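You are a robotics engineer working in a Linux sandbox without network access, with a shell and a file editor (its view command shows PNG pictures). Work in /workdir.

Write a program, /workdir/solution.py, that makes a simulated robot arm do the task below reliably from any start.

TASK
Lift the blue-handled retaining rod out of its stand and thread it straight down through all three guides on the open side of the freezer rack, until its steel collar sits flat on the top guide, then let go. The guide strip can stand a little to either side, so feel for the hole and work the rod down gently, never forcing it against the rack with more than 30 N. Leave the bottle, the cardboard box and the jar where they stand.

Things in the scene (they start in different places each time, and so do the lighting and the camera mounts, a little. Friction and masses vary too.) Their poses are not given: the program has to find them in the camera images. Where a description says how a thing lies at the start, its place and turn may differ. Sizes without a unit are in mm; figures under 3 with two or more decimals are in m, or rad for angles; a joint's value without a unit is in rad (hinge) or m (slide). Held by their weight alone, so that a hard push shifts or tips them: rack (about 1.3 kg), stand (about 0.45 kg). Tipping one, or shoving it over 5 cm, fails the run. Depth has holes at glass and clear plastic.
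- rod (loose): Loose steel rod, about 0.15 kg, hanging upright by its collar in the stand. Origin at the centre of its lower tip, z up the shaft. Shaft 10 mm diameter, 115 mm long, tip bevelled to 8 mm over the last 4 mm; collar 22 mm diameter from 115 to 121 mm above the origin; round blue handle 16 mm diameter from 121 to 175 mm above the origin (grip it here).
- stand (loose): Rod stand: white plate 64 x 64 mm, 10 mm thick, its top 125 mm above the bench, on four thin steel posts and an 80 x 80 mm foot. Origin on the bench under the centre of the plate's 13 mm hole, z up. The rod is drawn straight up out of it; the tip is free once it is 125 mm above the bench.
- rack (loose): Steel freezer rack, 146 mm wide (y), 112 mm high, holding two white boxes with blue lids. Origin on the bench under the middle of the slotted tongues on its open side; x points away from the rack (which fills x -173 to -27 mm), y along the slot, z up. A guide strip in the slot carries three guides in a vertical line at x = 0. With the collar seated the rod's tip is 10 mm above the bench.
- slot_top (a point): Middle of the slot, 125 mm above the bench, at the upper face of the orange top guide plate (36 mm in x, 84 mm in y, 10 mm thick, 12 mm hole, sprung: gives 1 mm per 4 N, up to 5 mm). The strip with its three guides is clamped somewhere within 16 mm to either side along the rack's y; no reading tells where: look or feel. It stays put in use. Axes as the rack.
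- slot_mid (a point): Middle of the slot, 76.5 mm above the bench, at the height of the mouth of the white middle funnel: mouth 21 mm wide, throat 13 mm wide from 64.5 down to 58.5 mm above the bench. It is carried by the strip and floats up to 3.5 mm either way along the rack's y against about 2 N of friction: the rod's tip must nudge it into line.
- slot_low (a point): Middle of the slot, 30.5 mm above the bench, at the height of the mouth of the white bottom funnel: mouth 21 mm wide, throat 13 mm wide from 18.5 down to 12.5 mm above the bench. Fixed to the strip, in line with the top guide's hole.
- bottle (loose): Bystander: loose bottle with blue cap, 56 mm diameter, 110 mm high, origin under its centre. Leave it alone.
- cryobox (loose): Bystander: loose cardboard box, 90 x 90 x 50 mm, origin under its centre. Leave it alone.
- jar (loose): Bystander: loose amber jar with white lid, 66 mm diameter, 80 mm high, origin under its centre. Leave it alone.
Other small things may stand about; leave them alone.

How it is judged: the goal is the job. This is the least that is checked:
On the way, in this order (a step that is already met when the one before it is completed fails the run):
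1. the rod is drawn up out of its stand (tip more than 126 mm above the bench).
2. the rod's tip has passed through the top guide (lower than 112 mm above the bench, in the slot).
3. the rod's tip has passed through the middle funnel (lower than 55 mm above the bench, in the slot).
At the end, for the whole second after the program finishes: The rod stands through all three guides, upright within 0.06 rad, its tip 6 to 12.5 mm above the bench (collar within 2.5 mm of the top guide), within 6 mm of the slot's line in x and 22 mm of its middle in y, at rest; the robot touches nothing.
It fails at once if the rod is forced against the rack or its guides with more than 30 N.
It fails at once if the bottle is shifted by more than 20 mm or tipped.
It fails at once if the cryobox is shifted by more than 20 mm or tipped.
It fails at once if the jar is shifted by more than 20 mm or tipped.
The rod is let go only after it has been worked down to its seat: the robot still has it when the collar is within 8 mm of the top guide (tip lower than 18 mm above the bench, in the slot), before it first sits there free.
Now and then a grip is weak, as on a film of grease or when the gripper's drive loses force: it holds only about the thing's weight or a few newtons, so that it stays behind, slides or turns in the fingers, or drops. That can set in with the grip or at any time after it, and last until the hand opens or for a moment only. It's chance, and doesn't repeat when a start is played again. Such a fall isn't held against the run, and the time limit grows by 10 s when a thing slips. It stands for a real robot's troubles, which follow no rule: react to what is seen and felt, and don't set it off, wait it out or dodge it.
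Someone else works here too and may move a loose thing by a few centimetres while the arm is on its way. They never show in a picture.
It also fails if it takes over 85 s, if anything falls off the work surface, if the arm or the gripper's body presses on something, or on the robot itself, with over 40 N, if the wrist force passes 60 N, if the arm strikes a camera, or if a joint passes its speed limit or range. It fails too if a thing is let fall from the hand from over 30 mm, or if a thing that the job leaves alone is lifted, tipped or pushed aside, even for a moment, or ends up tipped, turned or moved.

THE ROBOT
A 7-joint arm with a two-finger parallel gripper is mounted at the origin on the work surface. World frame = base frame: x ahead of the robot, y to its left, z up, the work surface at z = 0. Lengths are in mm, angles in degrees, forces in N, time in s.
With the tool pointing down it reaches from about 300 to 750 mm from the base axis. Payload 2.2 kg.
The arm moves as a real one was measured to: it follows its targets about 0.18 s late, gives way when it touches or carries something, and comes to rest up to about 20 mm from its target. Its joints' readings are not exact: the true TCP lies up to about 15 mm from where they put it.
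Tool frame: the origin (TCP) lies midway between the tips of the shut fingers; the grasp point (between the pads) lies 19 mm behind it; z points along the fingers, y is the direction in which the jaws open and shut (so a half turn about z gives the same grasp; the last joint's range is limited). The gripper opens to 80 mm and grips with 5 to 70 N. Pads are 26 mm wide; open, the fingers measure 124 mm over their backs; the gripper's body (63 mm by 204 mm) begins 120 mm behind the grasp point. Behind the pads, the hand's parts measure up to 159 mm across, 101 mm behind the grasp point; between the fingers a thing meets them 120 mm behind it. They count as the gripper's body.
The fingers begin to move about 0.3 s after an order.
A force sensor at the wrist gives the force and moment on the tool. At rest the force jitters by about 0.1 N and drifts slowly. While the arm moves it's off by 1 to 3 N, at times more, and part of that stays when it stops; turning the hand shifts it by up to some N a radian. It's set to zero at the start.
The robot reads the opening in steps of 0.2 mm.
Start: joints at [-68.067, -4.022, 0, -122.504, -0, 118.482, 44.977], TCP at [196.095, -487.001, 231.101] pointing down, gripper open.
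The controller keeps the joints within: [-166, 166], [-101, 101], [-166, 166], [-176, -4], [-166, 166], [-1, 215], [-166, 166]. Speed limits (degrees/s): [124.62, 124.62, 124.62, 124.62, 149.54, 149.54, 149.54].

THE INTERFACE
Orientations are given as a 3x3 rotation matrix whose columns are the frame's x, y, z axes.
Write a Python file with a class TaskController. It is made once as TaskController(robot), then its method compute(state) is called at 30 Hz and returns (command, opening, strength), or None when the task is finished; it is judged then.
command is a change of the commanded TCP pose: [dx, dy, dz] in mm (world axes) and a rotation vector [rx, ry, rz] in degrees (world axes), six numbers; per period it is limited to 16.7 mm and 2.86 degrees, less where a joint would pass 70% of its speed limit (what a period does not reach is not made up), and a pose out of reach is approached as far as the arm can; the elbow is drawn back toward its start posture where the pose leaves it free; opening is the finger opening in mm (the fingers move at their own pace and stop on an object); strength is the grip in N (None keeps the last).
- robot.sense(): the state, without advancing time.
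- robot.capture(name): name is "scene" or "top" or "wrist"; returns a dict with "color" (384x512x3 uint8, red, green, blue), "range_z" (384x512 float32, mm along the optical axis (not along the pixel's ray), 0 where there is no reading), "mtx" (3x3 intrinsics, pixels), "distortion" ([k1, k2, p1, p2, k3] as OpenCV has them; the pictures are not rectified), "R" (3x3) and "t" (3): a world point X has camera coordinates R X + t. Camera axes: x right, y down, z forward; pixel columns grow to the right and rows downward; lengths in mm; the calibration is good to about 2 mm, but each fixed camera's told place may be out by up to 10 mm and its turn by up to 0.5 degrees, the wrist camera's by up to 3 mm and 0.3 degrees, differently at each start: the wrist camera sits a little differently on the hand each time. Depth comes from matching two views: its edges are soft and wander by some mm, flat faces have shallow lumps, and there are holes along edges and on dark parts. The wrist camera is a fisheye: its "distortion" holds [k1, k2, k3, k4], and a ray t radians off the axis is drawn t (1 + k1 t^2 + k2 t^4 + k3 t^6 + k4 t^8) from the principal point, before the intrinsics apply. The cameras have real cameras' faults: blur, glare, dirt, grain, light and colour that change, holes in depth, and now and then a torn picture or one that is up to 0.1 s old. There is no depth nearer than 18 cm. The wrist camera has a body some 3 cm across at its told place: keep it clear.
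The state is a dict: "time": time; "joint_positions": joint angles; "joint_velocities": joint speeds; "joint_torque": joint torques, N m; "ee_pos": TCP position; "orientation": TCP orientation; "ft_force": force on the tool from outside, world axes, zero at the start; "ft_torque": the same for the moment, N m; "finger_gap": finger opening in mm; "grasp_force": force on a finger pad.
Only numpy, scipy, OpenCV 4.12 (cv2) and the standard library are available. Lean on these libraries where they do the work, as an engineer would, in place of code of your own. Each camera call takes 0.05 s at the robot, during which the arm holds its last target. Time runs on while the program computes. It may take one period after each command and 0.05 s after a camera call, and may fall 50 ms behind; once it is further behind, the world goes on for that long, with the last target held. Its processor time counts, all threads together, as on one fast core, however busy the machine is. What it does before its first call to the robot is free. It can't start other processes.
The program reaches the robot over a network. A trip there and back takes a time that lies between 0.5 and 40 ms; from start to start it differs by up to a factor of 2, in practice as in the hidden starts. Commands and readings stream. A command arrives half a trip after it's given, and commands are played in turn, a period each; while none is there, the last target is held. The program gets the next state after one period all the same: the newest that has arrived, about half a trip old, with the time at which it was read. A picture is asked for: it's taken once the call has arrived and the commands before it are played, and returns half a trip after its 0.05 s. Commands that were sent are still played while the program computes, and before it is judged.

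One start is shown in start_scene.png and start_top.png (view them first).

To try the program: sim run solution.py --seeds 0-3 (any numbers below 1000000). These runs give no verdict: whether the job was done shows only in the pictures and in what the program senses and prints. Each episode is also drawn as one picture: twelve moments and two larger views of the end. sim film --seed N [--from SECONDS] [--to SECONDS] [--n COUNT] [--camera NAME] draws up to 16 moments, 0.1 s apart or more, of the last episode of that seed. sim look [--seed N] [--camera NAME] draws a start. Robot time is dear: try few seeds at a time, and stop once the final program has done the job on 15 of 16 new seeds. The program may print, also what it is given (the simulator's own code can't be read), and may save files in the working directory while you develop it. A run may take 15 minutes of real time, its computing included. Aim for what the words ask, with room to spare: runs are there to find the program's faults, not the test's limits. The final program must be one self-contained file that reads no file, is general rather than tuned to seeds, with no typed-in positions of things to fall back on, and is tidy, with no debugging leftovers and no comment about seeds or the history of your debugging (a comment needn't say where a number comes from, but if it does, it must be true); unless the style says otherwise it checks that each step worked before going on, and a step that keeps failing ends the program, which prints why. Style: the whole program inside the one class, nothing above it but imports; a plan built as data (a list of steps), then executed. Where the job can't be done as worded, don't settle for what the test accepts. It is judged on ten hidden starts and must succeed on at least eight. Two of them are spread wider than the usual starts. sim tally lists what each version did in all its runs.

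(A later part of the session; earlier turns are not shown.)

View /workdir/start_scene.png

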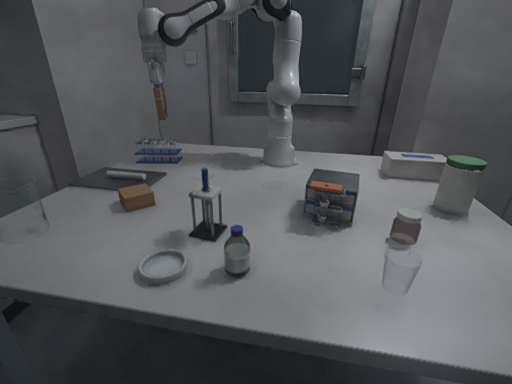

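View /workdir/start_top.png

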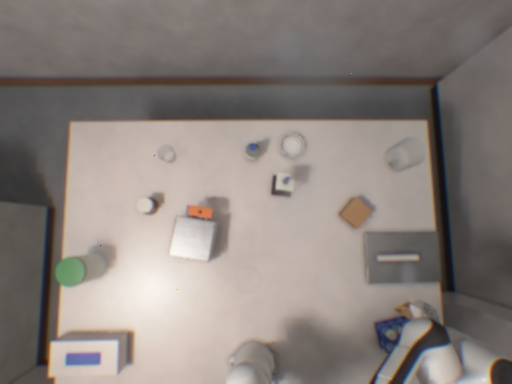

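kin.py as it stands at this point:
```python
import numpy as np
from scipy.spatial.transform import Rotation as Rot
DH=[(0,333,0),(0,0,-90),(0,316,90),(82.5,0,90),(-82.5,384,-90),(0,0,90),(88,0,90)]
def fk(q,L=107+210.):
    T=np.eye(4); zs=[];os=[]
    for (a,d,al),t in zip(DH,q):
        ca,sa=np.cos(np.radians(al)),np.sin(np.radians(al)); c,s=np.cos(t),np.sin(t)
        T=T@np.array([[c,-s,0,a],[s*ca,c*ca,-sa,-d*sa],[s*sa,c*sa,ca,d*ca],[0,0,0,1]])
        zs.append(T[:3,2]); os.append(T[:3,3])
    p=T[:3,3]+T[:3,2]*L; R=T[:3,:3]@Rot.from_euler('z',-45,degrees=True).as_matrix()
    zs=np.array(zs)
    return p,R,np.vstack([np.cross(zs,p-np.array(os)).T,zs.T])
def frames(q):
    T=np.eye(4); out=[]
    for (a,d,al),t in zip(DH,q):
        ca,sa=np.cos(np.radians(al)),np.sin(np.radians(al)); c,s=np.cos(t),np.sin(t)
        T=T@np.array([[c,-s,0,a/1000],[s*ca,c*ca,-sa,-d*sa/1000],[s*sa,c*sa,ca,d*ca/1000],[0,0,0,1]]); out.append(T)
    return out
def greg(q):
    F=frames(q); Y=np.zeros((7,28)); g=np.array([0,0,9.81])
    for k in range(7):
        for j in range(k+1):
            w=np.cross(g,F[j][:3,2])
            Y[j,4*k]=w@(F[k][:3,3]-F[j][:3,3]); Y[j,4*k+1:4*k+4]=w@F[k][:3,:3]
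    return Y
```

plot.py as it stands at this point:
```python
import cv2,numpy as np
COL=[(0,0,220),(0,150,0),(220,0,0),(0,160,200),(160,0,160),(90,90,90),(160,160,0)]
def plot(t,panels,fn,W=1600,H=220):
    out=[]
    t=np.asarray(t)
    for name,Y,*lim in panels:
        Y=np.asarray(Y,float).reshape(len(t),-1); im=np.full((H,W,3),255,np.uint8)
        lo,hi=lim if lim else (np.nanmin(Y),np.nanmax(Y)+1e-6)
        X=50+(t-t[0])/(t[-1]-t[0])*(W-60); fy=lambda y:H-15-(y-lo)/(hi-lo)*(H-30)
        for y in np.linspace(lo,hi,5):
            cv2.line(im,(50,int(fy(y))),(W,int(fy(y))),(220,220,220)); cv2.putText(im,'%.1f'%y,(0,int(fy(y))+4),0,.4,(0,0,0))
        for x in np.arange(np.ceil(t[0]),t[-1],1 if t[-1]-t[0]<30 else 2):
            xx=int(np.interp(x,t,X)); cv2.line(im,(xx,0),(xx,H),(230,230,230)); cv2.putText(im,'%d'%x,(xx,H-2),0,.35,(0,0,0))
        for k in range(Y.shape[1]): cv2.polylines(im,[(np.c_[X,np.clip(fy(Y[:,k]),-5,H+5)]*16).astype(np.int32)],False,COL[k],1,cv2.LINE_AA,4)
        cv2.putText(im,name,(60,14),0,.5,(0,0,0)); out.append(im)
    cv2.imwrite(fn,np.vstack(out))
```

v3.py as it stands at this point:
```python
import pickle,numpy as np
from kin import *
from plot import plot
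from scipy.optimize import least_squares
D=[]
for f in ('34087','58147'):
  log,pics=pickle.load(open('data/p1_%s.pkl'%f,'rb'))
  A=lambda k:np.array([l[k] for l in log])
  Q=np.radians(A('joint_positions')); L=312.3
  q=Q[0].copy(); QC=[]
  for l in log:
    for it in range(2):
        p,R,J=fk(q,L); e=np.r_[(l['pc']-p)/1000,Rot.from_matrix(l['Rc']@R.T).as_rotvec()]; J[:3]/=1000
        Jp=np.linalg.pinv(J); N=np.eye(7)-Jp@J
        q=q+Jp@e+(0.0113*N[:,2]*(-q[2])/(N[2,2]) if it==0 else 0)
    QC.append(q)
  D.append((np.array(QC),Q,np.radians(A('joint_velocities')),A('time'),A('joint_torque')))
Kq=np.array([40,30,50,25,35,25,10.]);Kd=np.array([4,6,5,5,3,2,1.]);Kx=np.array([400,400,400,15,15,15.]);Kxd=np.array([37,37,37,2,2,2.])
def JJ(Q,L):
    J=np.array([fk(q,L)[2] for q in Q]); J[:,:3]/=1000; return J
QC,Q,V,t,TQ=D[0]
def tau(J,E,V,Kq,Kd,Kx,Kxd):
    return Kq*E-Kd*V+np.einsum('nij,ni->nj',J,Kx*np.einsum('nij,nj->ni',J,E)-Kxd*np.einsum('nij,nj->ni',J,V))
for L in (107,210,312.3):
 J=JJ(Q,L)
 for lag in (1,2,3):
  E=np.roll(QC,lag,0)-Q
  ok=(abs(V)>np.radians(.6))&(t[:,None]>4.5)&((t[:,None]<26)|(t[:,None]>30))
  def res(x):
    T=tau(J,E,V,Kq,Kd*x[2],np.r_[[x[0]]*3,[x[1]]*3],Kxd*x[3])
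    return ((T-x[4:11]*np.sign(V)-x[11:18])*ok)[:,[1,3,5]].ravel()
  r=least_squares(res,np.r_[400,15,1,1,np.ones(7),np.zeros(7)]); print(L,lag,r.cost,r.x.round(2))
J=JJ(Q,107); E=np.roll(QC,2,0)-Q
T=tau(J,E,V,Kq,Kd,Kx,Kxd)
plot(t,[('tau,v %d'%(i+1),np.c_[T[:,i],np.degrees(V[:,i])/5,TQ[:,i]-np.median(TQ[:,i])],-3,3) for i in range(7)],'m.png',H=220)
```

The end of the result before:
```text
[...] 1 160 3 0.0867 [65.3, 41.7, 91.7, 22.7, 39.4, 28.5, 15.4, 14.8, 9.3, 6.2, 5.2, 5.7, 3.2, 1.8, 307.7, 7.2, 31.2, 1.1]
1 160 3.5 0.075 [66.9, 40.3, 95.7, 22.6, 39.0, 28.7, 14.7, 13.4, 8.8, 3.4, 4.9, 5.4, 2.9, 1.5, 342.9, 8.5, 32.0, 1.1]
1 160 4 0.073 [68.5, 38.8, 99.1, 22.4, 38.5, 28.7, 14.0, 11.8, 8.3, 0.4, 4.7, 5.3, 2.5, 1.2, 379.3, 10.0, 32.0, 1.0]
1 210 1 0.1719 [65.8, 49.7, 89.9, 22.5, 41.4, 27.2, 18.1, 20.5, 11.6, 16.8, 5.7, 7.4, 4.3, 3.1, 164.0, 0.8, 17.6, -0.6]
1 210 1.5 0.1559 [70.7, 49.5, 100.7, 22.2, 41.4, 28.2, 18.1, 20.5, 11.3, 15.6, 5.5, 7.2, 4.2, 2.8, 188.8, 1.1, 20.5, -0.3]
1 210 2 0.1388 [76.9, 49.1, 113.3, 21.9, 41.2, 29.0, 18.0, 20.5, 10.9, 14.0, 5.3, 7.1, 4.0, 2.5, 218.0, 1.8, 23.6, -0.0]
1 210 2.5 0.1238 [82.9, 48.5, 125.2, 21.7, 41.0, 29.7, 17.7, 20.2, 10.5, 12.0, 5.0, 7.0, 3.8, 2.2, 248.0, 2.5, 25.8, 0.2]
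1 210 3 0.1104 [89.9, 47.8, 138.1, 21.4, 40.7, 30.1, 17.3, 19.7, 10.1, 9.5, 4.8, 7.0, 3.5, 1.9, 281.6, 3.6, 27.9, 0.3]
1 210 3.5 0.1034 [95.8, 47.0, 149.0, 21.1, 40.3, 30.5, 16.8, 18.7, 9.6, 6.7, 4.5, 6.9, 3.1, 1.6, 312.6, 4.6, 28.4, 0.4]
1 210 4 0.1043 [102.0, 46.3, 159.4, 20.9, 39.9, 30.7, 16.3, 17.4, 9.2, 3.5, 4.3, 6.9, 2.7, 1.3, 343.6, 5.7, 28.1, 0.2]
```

```bash
cd /workdir; cat > v5.py <<'E'
exec(open('v3.py').read().split('QC,Q,V,t,TQ=D[0]')[0])
from scipy.signal import lfilter
pan=[]
for di in (0,1):
 QC,Q,V,t,TQ=D[di]
 G=np.array([greg(q) for q in Q])
 J=JJ(Q,107); nv=np.array([np.linalg.svd(j)[2][-1] for j in J])
 Kn=nv*Kq; Kn/=np.linalg.norm(Kn,axis=1)[:,None]; P=np.eye(7)-Kn[:,:,None]*Kn[:,None,:]
 ok=t>4.5; PG=(P@G)[ok].reshape(-1,28); Gi=np.linalg.pinv(PG,1e-7)
 def f(x,full=False):
    n=np.arange(len(Q)); a=np.exp(-1/abs(x[1])); QF=lfilter([1-a],[1,-a],QC-QC[0],axis=0)+QC[0]
    E=np.array([np.interp(n-x[0],n,QF[:,i]) for i in range(7)]).T-Q
    T=tau(J,E,V,Kq,Kd*x[2],Kx,Kxd*x[3]); y=np.einsum('nij,nj->ni',P,TQ-T)[ok].ravel(); g=Gi@y
    return g if full else PG@g-y
 r=least_squares(f,[2.5,1.5,1,1]); print(r.x,np.std(r.fun)); g=f(r.x,True)
 R=TQ-G@g
 np.save('g.npy',g)
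 for i in range(7):
    out=[]
    for s in (1,-1):
        m=(s*V[:,i]>np.radians(.5))&(s*V[:,i]<np.radians(6))&(t>4.5)&(t<26)&(abs(np.gradient(V,axis=0)).max(1)<np.radians(.5))
        out.append(np.percentile(R[m,i],[15,50,85]).round(2) if m.any() else None)
    print(i+1,out)
 if di==0: plot(t,[('tau,v %d'%(i+1),np.c_[R[:,i],np.degrees(V[:,i])/5],-3,3) for i in range(7)],'m.png',H=220)
E
python3 v5.py
```

View /workdir/m.png

```text
Traceback (most recent call last):
  File "/workdir/v5.py", line 15, in <module>
    r=least_squares(f,[2.5,1.5,1,1]); print(r.x,np.std(r.fun)); g=f(r.x,True)
  File "/workdir/v5.py", line 13, in f
    T=tau(J,E,V,Kq,Kd*x[2],Kx,Kxd*x[3]); y=np.einsum('nij,nj->ni',P,TQ-T)[ok].ravel(); g=Gi@y
      ^^^
NameError: name 'tau' is not defined
```

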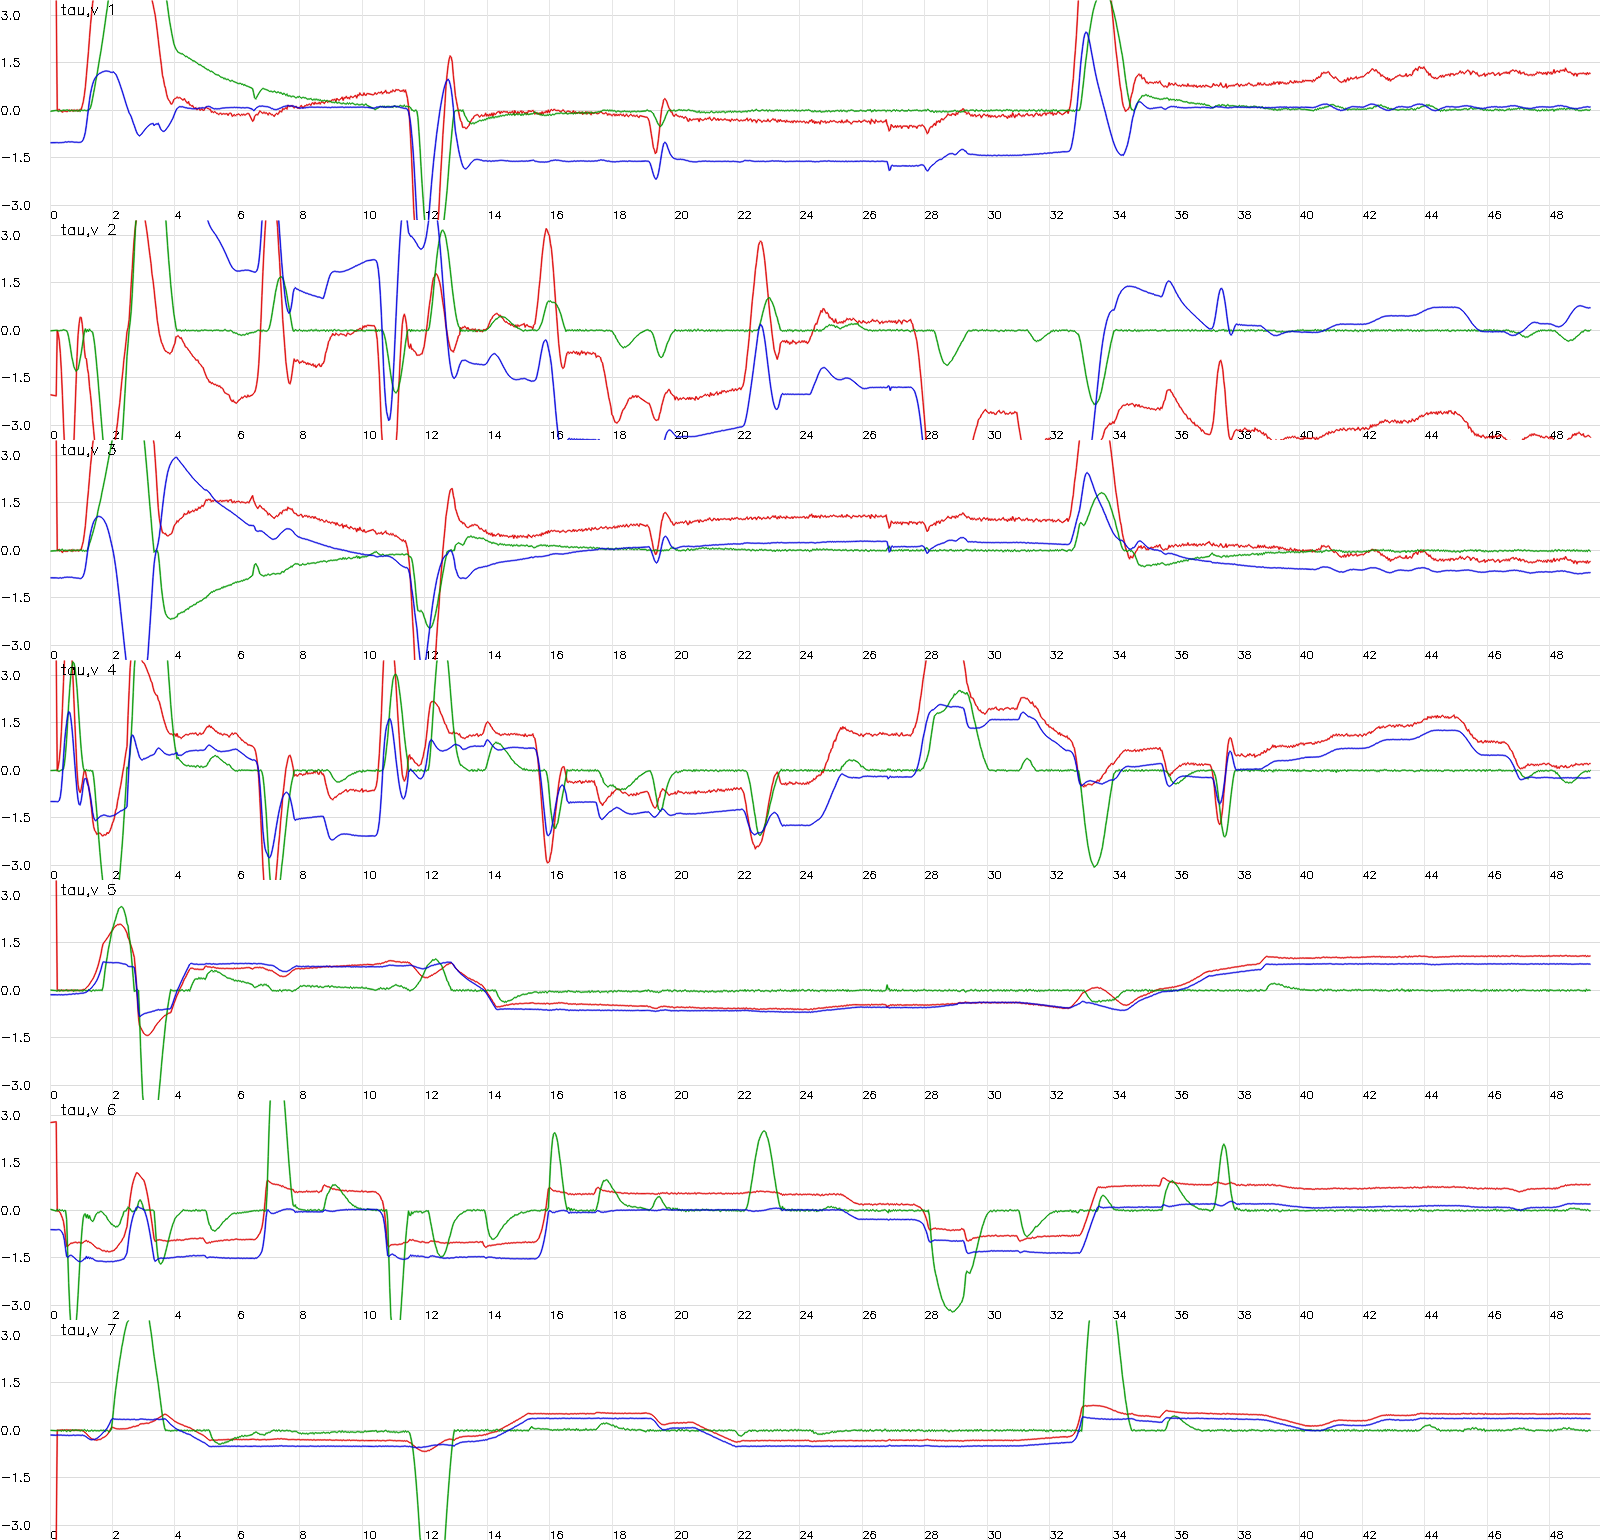

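```bash
cd /workdir; sed -i '2a def tau(J,E,V,Kq,Kd,Kx,Kxd): return Kq*E-Kd*V+np.einsum("nij,ni->nj",J,Kx*np.einsum("nij,nj->ni",J,E)-Kxd*np.einsum("nij,nj->ni",J,V))' v5.py; python3 v5.py
```

View /workdir/m.png

```text
[3.68132147 0.06361065 1.06308042 0.9521406 ] 0.06340970417461082
1 [array([1.1 , 1.12, 1.12]), array([-0.61, -0.58, -0.56])]
2 [array([0.13, 0.26, 0.37]), array([-2.55, -2.12, -2.04])]
3 [array([1.32, 1.33, 1.35]), array([-0.38, -0.15, -0.09])]
4 [array([1.06, 1.11, 1.16]), array([-0.8 , -0.74, -0.63])]
5 [array([1.  , 1.05, 1.06]), array([-0.66, -0.65, -0.64])]
6 [array([0.55, 0.56, 0.6 ]), array([-0.99, -0.98, -0.93])]
7 [array([0.44, 0.44, 0.45]), array([-0.45, -0.44, -0.44])]
[3.916315   0.22331282 1.05326722 0.95458867] 0.06113494367819384
1 [array([0.94, 0.96, 1.05]), None]
2 [array([0.15, 0.22, 0.41]), array([-2.39, -2.1 , -1.97])]
3 [None, array([-0.18, -0.15, -0.02])]
4 [array([1.03, 1.07, 1.14]), array([-0.87, -0.76, -0.69])]
5 [array([0.76, 0.8 , 0.85]), None]
6 [array([0.55, 0.57, 0.58]), array([-0.96, -0.96, -0.95])]
7 [array([0.44, 0.44, 0.45]), array([-0.45, -0.44, -0.44])]
```

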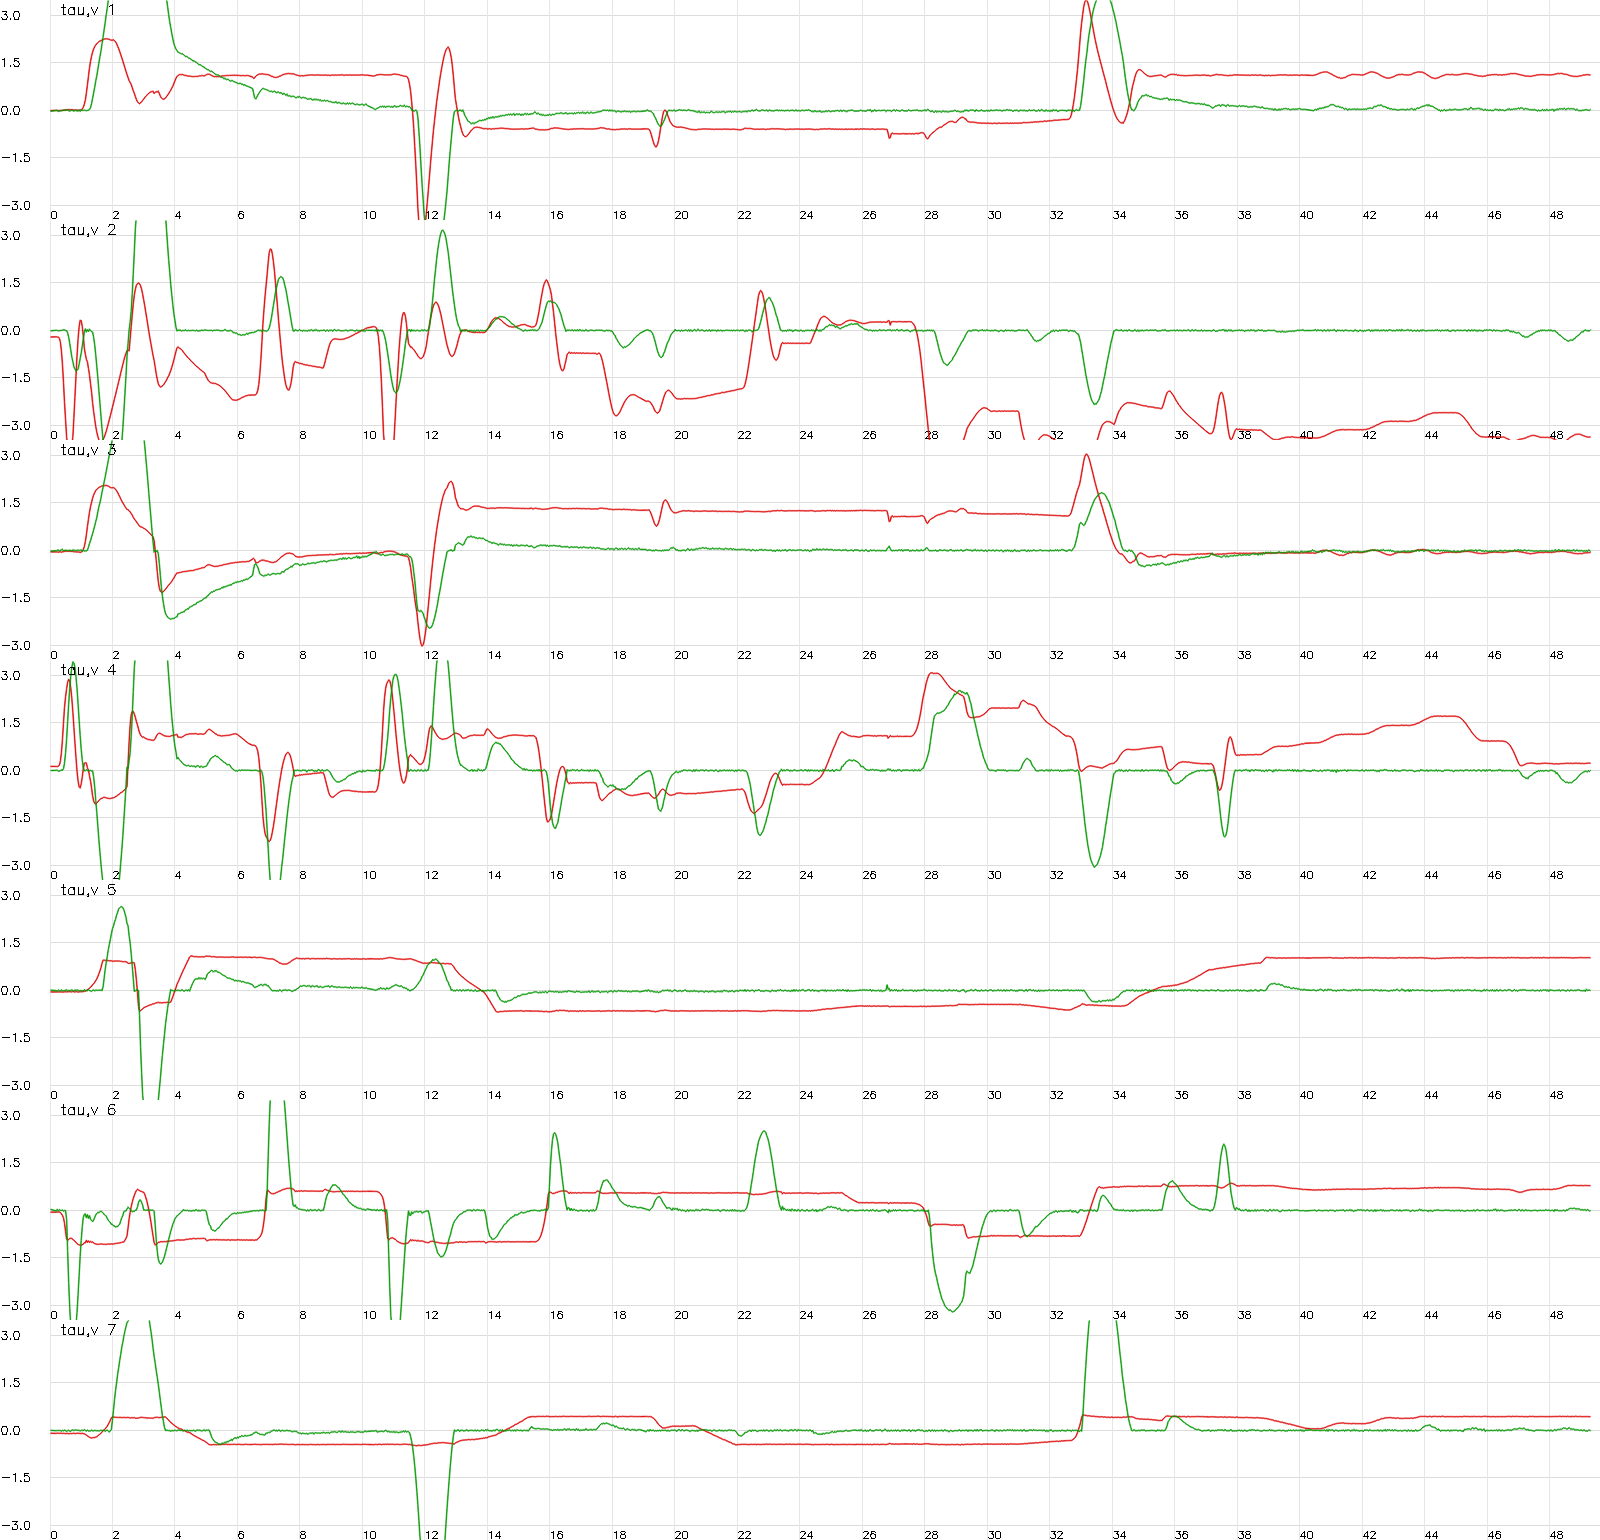

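```bash
cd /workdir; cat > arm.py <<'E'
import numpy as np
from kin import *
Kq=np.array([40,30,50,25,35,25,10.]);Kd=np.array([4,6,5,5,3,2,1.]);Kx=np.array([400,400,400,15,15,15.]);Kxd=np.array([37,37,37,2,2,2.])
UP=np.array([1.08,.22,1.3,1.08,.95,.56,.44]);DN=np.array([-.58,-2.1,-.15,-.75,-.65,-.97,-.44])
MS=[4.97,.65,3.23,3.59,1.23,1.67,2.0];CM=[(0,0,-.05),(0,-.03,0),(.027,.039,-.066),(-.053,.104,.027),(-.012,.041,-.038),(.06,-.014,-.01),(0,0,.14)]
def mass(q):
    F=frames(q); M=np.eye(7)*0.1; z=np.array([f[:3,2] for f in F]); o=np.array([f[:3,3] for f in F])
    for k in range(7):
        c=F[k][:3,:3]@CM[k]+o[k]; Jv=np.cross(z,c-o).T; Jw=z.T.copy(); Jv[:,k+1:]=0; Jw[:,k+1:]=0
        M+=MS[k]*Jv.T@Jv+0.015*Jw.T@Jw
    return M
class Arm:
    def __init__(s,q,rng=None,lag=3.7):
        s.q=np.array(q);s.v=np.zeros(7);s.qc=s.q.copy();s.hist=[s.q.copy()]*8;s.lag=lag;s.f=np.zeros(7);s.t=0;s.load=0
        s.up=UP+(rng.normal(0,.07,7) if rng else 0); s.dn=DN+(rng.normal(0,.07,7) if rng else 0)
        s.pc,s.Rc,_=fk(s.q,312.3)
    def state(s):
        p,R,_=fk(s.q,312.3); return dict(time=s.t,ee_pos=p,orientation=R,joint_positions=np.degrees(s.q),joint_velocities=np.degrees(s.v)+np.random.normal(0,.07,7),ft_force=np.zeros(3),ft_torque=np.zeros(3),finger_gap=80,grasp_force=0)
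    def step(s,cmd):
        s.pc=s.pc+cmd[:3]; s.Rc=Rot.from_rotvec(cmd[3:],degrees=True).as_matrix()@s.Rc; q=s.qc
        for it in range(2):
            p,R,J=fk(q,312.3); e=np.r_[(s.pc-p)/1000,Rot.from_matrix(s.Rc@R.T).as_rotvec()]; J[:3]/=1000
            Jp=np.linalg.pinv(J); N=np.eye(7)-Jp@J; q=q+Jp@e+(0.0113*N[:,2]*(-q[2])/N[2,2] if it==0 else 0)
        s.qc=q; s.hist=s.hist[1:]+[q]
        J=fk(s.q,107)[2];J[:3]/=1000; K=np.diag(Kq)+J.T@(Kx[:,None]*J); D=np.diag(Kd)+J.T@(Kxd[:,None]*J); M=mass(s.q)
        n=4;h=1/30/n; A=np.linalg.inv(M+h*D); H=np.array(s.hist)
        for i in range(n):
            u=7-s.lag+(i+1)/n; k=int(u); qc=H[k]+(H[k+1]-H[k])*(u-k)
            v=A@(M@s.v+h*(K@(qc-s.q)-J[2]*s.load-s.f))
            for it in range(6):
                for j in range(7):
                    f=min(max(s.f[j]+v[j]/(h*A[j,j]),s.dn[j]),s.up[j]); v=v-h*A[:,j]*(f-s.f[j]); s.f[j]=f
            s.v=v; s.q=s.q+h*v
        s.t+=1/30
E
cat > tune.py <<'E'
import numpy as np,sys,pickle
from arm import *
from plot import plot
from multiprocessing import Pool
class C:
    def __init__(s,st,P):
        s.P=P; s.pc=st['ee_pos'].copy(); s.Rc=Rot.from_matrix(st['orientation']); s.h=[(s.pc,s.Rc)]*5; s.I=np.zeros(7); s.load=0; s.dir=np.zeros(7); s.vp=np.zeros(7)
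    def tick(s,st,p,R):
        P=s.P; q=np.radians(st['joint_positions']); J=fk(q,312.3)[2];J[:3]/=1000; Jf=fk(q,107)[2];Jf[:3]/=1000
        K=np.diag(Kq)+Jf.T@(Kx[:,None]*Jf); D=np.diag(Kd)+Jf.T@(Kxd[:,None]*Jf); Jp=np.linalg.pinv(J)
        d=lambda a,b:np.r_[(a[0]-b[0])/1000,(a[1]*b[1].inv()).as_rotvec()]
        v=Jp@d((p,R),s.h[-1])*30; s.h=s.h[1:]+[(p,R)]
        x=d(s.h[0],(st['ee_pos'],Rot.from_matrix(st['orientation']))); e=Jp@x
        ev=Jp@d(s.h[1],s.h[0])*30-Jp@J@np.radians(st['joint_velocities'])
        n=np.eye(7)[2]-Jp@J[:,2]; vn=-0.34*q[2]*n/n[2]
        want=v+P['lam']*(e+P['pd']*ev)+vn*P['nul']
        dr=np.clip(want/(P['v0']*np.array([1,1,1,1,P['w'],P['w'],3])),-1,1); s.dir+=P['a']*(dr-s.dir)
        fr=(UP+DN)/2+(UP-DN)/2*s.dir*np.array([P['c1'],P['c'],P['c1'],P['c'],P['c'],P['c'],P['c']])
        s.I+=P['ki']/30*K@np.clip(e,-.006,.006)
        acc=(v-s.vp)*30; s.vp=v
        tau=fr+s.I+D@v+K@(P['kp']*e+P['kd']*ev)+Jf[2]*s.load+P['m']*Jf[:3].T@(Jf[:3]@acc)
        o=J@np.linalg.solve(K,tau); pc=p+o[:3]*1000; Rc=Rot.from_rotvec(o[3:])*R
        cmd=np.r_[pc-s.pc,(Rc*s.Rc.inv()).as_rotvec(degrees=True)]
        cmd/=max(1,np.linalg.norm(cmd[:3])/16,np.linalg.norm(cmd[3:])/2.8)
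        s.pc=s.pc+cmd[:3]; s.Rc=Rot.from_rotvec(cmd[3:],degrees=True)*s.Rc
        return cmd,x
def run(P,seed,show=False):
    rng=np.random.default_rng(seed); np.random.seed(seed); a=Arm(np.radians([-10,10,0,-110,0,120,35]),rng,rng.uniform(3.4,4.4)); c=C(a.state(),P)
    Dn=Rot.from_matrix(np.diag([1.,-1,-1])); p=a.state()['ee_pos']; R=Rot.from_matrix(a.state()['orientation'])
    r=np.array([rng.uniform(480,680),rng.uniform(50,200),0]); g=np.array([rng.uniform(480,650),rng.uniform(-200,-50),0]); Z=np.array([0,0,1.])
    seg=[(r+215*Z,1.8,.8,0),(r+[4,-6,200],.6,.6,1),(r+[4,-6,140],1.3,.6,1),(r+[4,-6,290],3,0,2),(g+290*Z,1.8,.8,0),(g+[-5,4,268],.9,.8,1),(g+[-5,4,245],1.5,.2,1),(g+[-5,4,140],3,.5,1)]
    L=[];W=[]
    for pt,T,hold,w in seg:
        if w==2: a.load=1.5*rng.uniform(.8,1.2); c.load=1.5
        p0=p;R0=R;rv=(Dn*R0.inv()).as_rotvec();n=int(T*30)
        for i in range(1,n+1+int(hold*30)):
            u=min(i/n,1);u=u**3*(10-15*u+6*u*u); p=p0+(pt-p0)*u; R=Rot.from_rotvec(rv*u)*R0
            cmd,x=c.tick(a.state(),p,R); a.step(cmd); L.append(np.r_[x[:3]*1000,np.degrees(x[3:]),x[:3]*1000+np.cross(x[3:],[0,0,-130]),cmd[:3]]); W.append(1 if w else .03)
    L=np.array(L);W=np.array(W)
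    if show: plot(np.arange(len(L))/30,[('tcp',L[:,:3],-4,4),('rot',L[:,3:6],-1,1),('tip',L[:,6:9],-4,4),('cmd',L[:,9:],-6,6)],'m.png')
    return np.sqrt(np.mean(W*((L[:,6:8]**2).sum(1)+(L[:,:2]**2).sum(1)+.3*L[:,2]**2+.3*(np.diff(L[:,9:],axis=0,prepend=0)**2).sum(1))))
P0=dict(lam=3,pd=.1,nul=1,v0=.004,w=1.5,a=.7,c=.85,c1=.5,ki=1.5,kp=.3,kd=.03,m=3)
def ev(P): return np.mean([run(P,s) for s in range(3)])
if __name__=='__main__':
    ks=list(P0); mu=np.log([P0[k] for k in ks]); sd=np.ones(len(ks))*.4; rng=np.random.default_rng(0); print(ev(P0))
    with Pool(4) as pool:
      for it in range(14):
        X=mu+sd*rng.normal(size=(28,len(ks))); X[:,ks.index('a')]=np.minimum(X[:,ks.index('a')],0); c=np.array(pool.map(ev,[dict(zip(ks,np.exp(x))) for x in X])); E=X[np.argsort(c)[:7]]
        sd=.6*sd+.4*np.sqrt(((E-mu)**2).mean(0)); mu=E.mean(0); print(it,np.sort(c)[:7].mean().round(3),dict(zip(ks,np.exp(mu).round(4).tolist())),flush=True)
    P=dict(zip(ks,np.exp(mu))); print([run(P,s,s==7) for s in range(3,8)])
E
export OMP_NUM_THREADS=1 OPENBLAS_NUM_THREADS=1; time python3 tune.py
```

View /workdir/m.png

```text
1.0076441623132741
0 1.055 {'lam': 2.9249, 'pd': 0.0945, 'nul': 0.9883, 'v0': 0.0024, 'w': 1.423, 'a': 0.7958, 'c': 0.9142, 'c1': 0.5411, 'ki': 1.7074, 'kp': 0.3166, 'kd': 0.0283, 'm': 3.1418}
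1 0.918 {'lam': 2.4101, 'pd': 0.1072, 'nul': 1.0261, 'v0': 0.0022, 'w': 1.4032, 'a': 0.5339, 'c': 1.0287, 'c1': 0.5766, 'ki': 1.7966, 'kp': 0.2743, 'kd': 0.027, 'm': 3.7096}
2 0.805 {'lam': 2.204, 'pd': 0.0864, 'nul': 0.8484, 'v0': 0.0026, 'w': 1.3754, 'a': 0.4645, 'c': 1.0064, 'c1': 0.5185, 'ki': 1.9655, 'kp': 0.2938, 'kd': 0.0288, 'm': 3.8792}
3 0.832 {'lam': 2.0191, 'pd': 0.0797, 'nul': 1.031, 'v0': 0.0031, 'w': 1.3798, 'a': 0.4374, 'c': 1.0259, 'c1': 0.6547, 'ki': 1.9392, 'kp': 0.3236, 'kd': 0.0337, 'm': 4.9462}
4 0.773 {'lam': 2.3584, 'pd': 0.0872, 'nul': 0.811, 'v0': 0.0024, 'w': 1.3885, 'a': 0.435, 'c': 1.0642, 'c1': 0.7681, 'ki': 2.0549, 'kp': 0.3145, 'kd': 0.0344, 'm': 4.2939}
5 0.77 {'lam': 2.292, 'pd': 0.0869, 'nul': 0.9198, 'v0': 0.002, 'w': 1.2808, 'a': 0.3689, 'c': 1.0712, 'c1': 0.7258, 'ki': 2.4031, 'kp': 0.3301, 'kd': 0.0373, 'm': 4.526}
6 0.72 {'lam': 2.2985, 'pd': 0.0879, 'nul': 1.0755, 'v0': 0.0021, 'w': 1.3176, 'a': 0.3519, 'c': 1.0508, 'c1': 0.8951, 'ki': 2.3387, 'kp': 0.3803, 'kd': 0.0455, 'm': 4.7113}
7 0.684 {'lam': 2.6102, 'pd': 0.0773, 'nul': 0.9649, 'v0': 0.002, 'w': 1.4133, 'a': 0.3492, 'c': 1.0305, 'c1': 0.7186, 'ki': 2.7022, 'kp': 0.4796, 'kd': 0.0478, 'm': 4.1943}
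8 0.674 {'lam': 2.5275, 'pd': 0.0762, 'nul': 1.1518, 'v0': 0.0019, 'w': 1.2467, 'a': 0.3677, 'c': 1.0299, 'c1': 0.6826, 'ki': 2.9575, 'kp': 0.521, 'kd': 0.0488, 'm': 4.2498}
9 0.669 {'lam': 2.6796, 'pd': 0.0759, 'nul': 1.0203, 'v0': 0.0019, 'w': 1.2562, 'a': 0.3494, 'c': 1.0457, 'c1': 0.6827, 'ki': 2.637, 'kp': 0.5676, 'kd': 0.0541, 'm': 4.74}
10 0.635 {'lam': 2.2873, 'pd': 0.0765, 'nul': 0.9826, 'v0': 0.0021, 'w': 1.1169, 'a': 0.3643, 'c': 1.0455, 'c1': 0.5239, 'ki': 2.6792, 'kp': 0.6433, 'kd': 0.0575, 'm': 4.6253}
11 0.625 {'lam': 2.3362, 'pd': 0.0794, 'nul': 1.0032, 'v0': 0.0021, 'w': 1.1196, 'a': 0.3858, 'c': 1.0239, 'c1': 0.5836, 'ki': 2.723, 'kp': 0.6308, 'kd': 0.0577, 'm': 4.6499}
12 0.623 {'lam': 2.1816, 'pd': 0.0772, 'nul': 0.9937, 'v0': 0.0021, 'w': 1.0953, 'a': 0.3766, 'c': 1.0184, 'c1': 0.6024, 'ki': 2.6876, 'kp': 0.6829, 'kd': 0.0645, 'm': 4.4374}
13 0.609 {'lam': 2.4232, 'pd': 0.0749, 'nul': 1.0611, 'v0': 0.0023, 'w': 1.0237, 'a': 0.3932, 'c': 1.0085, 'c1': 0.5121, 'ki': 2.5001, 'kp': 0.6822, 'kd': 0.0693, 'm': 4.4857}
[np.float64(0.6070915807754335), np.float64(0.731831054275188), np.float64(0.7834377239887848), np.float64(0.6277552121464539), np.float64(0.6140410149660793)]

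real	6m52.972s
user	23m49.476s
sys	0m0.196s
```

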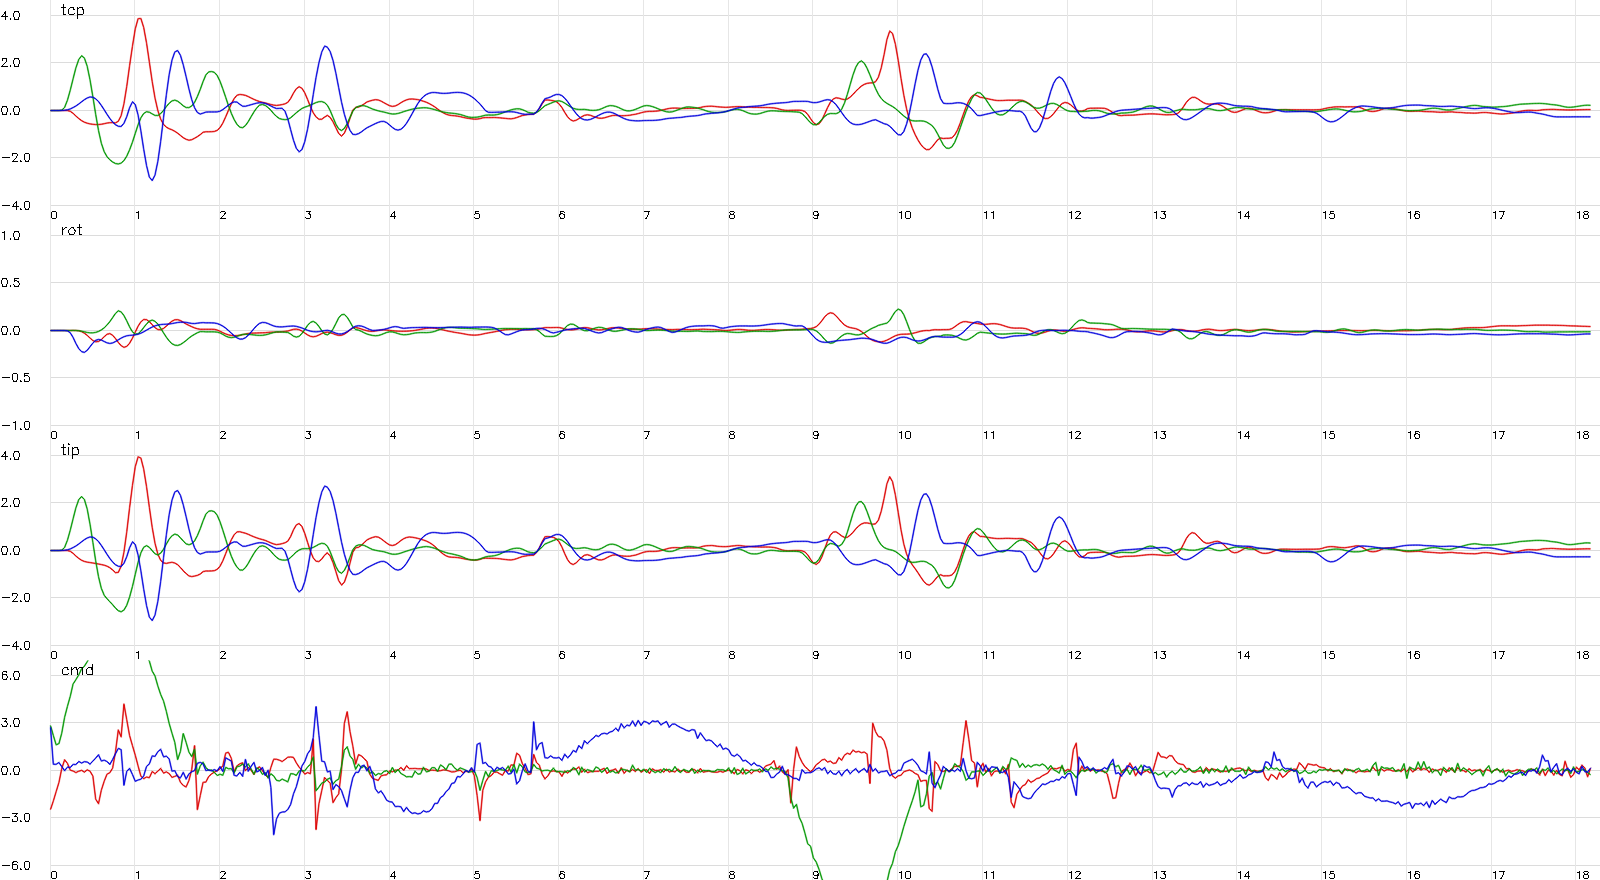

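```bash
cd /workdir; cat > v6.py <<'E'
import pickle,cv2,numpy as np
def cloud(c):
    u,v=np.meshgrid(np.arange(512),np.arange(384))
    n=cv2.fisheye.undistortPoints(np.stack([u,v],-1).reshape(-1,1,2).astype(float),c['mtx'],c['distortion']).reshape(384,512,2)
    P=(np.dstack([n,np.ones((384,512))])*c['range_z'][...,None]-c['t'])@c['R']
    return P,(c['range_z']>0)&(np.linalg.norm(n,axis=2)<1.2)&(np.hypot(u-256,v-190)<130)
ims=[]
for f in ('34087','58147'):
  log,pics=pickle.load(open('data/p1_%s.pkl'%f,'rb'))
  for tag,c,st in pics:
    if tag in('top','h275s'): continue
    P,ok=cloud(c); o=st['ee_pos']; A=np.dstack([P[...,:2]-o[:2],np.ones((384,512))]); m=ok&(abs(P[...,2])<30)
    for th in (12,6,4,3):
        x=np.linalg.lstsq(A[m],P[m][:,2],rcond=None)[0]; r=P[...,2]-A@x; m=ok&(abs(r)<th)
    pl=ok&(abs(r-125)<6)&(np.linalg.norm(P[...,:2]-o[:2],axis=2)<35)
    print(tag,np.degrees(x[:2]).round(2),x[2].round(2),r[m].std().round(2),m.sum(),'plate',np.median(r[pl]).round(2),pl.sum())
    if f=='34087' and tag in('g165','r205','h275','r142'):
        h=cv2.applyColorMap(np.clip(r*20+128,0,255).astype(np.uint8),cv2.COLORMAP_JET); h[~ok]=0
        h2=cv2.applyColorMap(np.clip((r-100)*3,0,255).astype(np.uint8),cv2.COLORMAP_JET); h2[~ok]=0
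        ims.append(np.vstack([cv2.resize(h[70:310,136:376],(280,280)),cv2.resize(h2[160:230,221:291],(280,280),interpolation=0)]))
cv2.imwrite('m.png',np.hstack(ims))
E
python3 v6.py
```

View /workdir/m.png

```text
start [ 0.01 -0.98] 6.16 0.86 18991 plate nan 0
g290 [ 1.15 -0.11] 6.74 0.95 25016 plate 124.71 248
g165 [ 1.11 -0.03] 6.66 0.81 24950 plate 124.74 598
g165 [ 1.11 -0.04] 6.67 0.8 24939 plate 124.8 596
r260 [ 0.83 -0.63] 7.21 0.91 23130 plate 124.9 354
r205 [ 0.85 -0.61] 7.15 0.87 23873 plate 124.8 476
r205 [ 0.85 -0.61] 7.15 0.85 23922 plate 124.83 475
r142 [ 0.86 -0.57] 7.01 0.81 24983 plate 124.87 706
shut [ 0.86 -0.57] 7.01 0.82 24575 plate 124.93 530
lift [ 0.83 -0.65] 7.22 0.96 21635 plate 124.81 242
h300 [ 1.15 -0.12] 6.96 0.96 25116 plate 124.88 224
h275 [ 1.15 -0.1 ] 6.92 0.93 25662 plate 124.6 251
end [ 1.15 -0.06] 6.86 0.93 25719 plate 124.77 158
start [-0.15 -1.04] 4.37 0.86 18036 plate nan 0
g290 [ 0.81 -0.8 ] 4.86 0.96 22922 plate 125.12 220
g165 [ 0.83 -0.72] 5.21 0.84 22578 plate 125.06 545
g165 [ 0.83 -0.73] 5.2 0.85 22600 plate 125.08 558
r260 [ 1.02 -0.47] 4.73 0.92 25132 plate 125.36 237
r205 [ 1.01 -0.41] 4.81 0.84 25047 plate 125.27 333
r205 [ 1.01 -0.42] 4.82 0.85 25047 plate 125.37 341
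r142 [ 0.98 -0.4 ] 4.85 0.79 23879 plate 125.28 736
shut [ 0.97 -0.41] 4.88 0.8 23752 plate 125.38 514
lift [ 1.   -0.51] 4.73 0.97 24160 plate 125.32 272
h300 [ 0.79 -0.81] 4.99 0.97 22938 plate 125.25 171
h275 [ 0.8  -0.79] 5.04 0.93 23332 plate 125.14 188
end [ 0.81 -0.77] 4.9 0.93 23505 plate 125.14 146
numpy/_core/fromnumeric.py:3860: RuntimeWarning: Mean of empty slice.
  return _methods._mean(a, axis=axis, dtype=dtype,
numpy/_core/_methods.py:144: RuntimeWarning: invalid value encountered in scalar divide
  ret = ret.dtype.type(ret / rcount)
```

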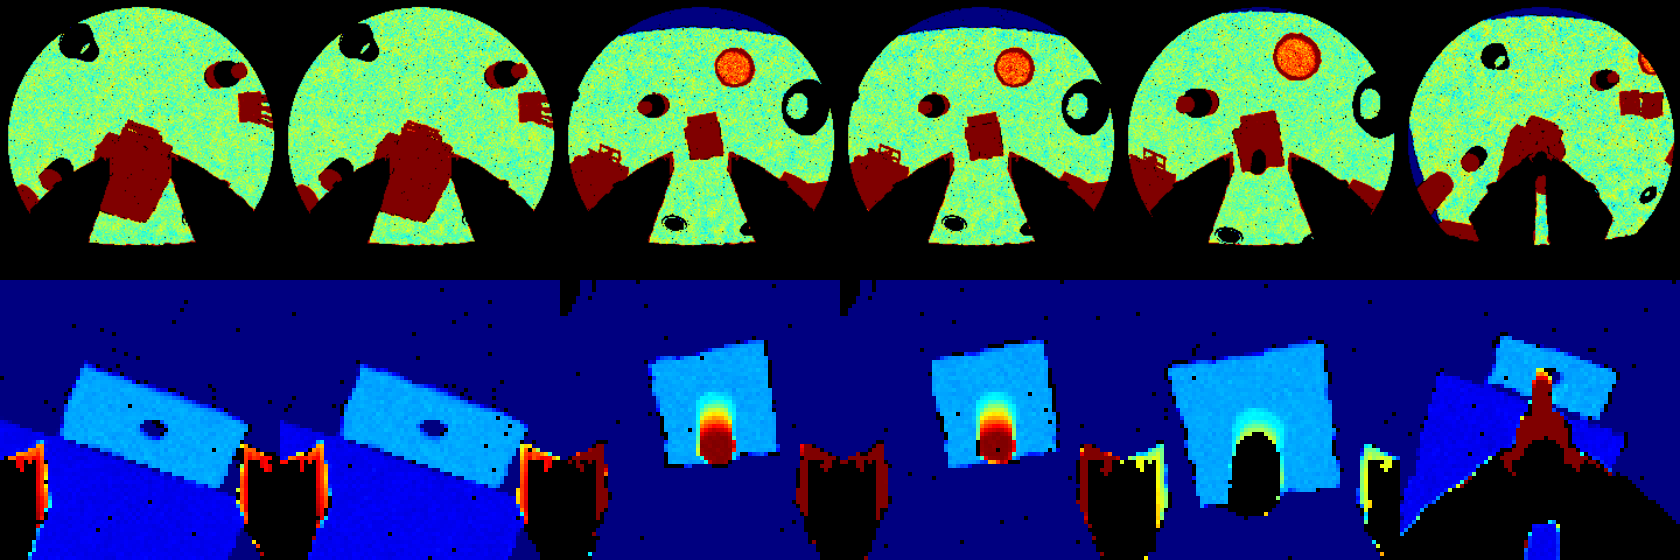

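```bash
cd /workdir; cat > v7.py <<'E'
exec(open('v6.py').read().split('ims=[]')[0])
ims=[]
for f in ('34087','58147'):
  log,pics=pickle.load(open('data/p1_%s.pkl'%f,'rb')); last=''
  for tag,c,st in pics:
    if tag in('top','h275s','start',last): continue
    last=tag
    P,ok=cloud(c); o=st['ee_pos']; A=np.dstack([P[...,:2]-o[:2],np.ones((384,512))]); m=ok&(abs(P[...,2])<30)
    for th in (12,6,4,3):
        x=np.linalg.lstsq(A[m],P[m][:,2],rcond=None)[0]; r=P[...,2]-A@x; m=ok&(abs(r)<th)
    h=185 if tag[0] in 'rs' else 125
    g=np.linspace(55,-55,331); X,Y=np.meshgrid(g,g,indexing='ij'); W=np.dstack([X+o[0],Y+o[1],X*x[0]+Y*x[1]+x[2]+h])
    uv=cv2.fisheye.projectPoints((W.reshape(-1,1,3)@c['R'].T+c['t']),np.zeros(3),np.zeros(3),c['mtx'],c['distortion'])[0].reshape(331,331,2).astype(np.float32)
    im=cv2.remap(c['color'],uv,None,cv2.INTER_CUBIC)[...,::-1].copy(); cv2.putText(im,tag,(5,20),0,.7,(0,0,255)); cv2.drawMarker(im,(165,165),(0,255,0),0,10); ims.append(im)
cv2.imwrite('m.png',np.vstack([np.hstack(ims[i:i+5]) for i in range(0,20,5)]))
E
python3 v7.py
```

View /workdir/m.png

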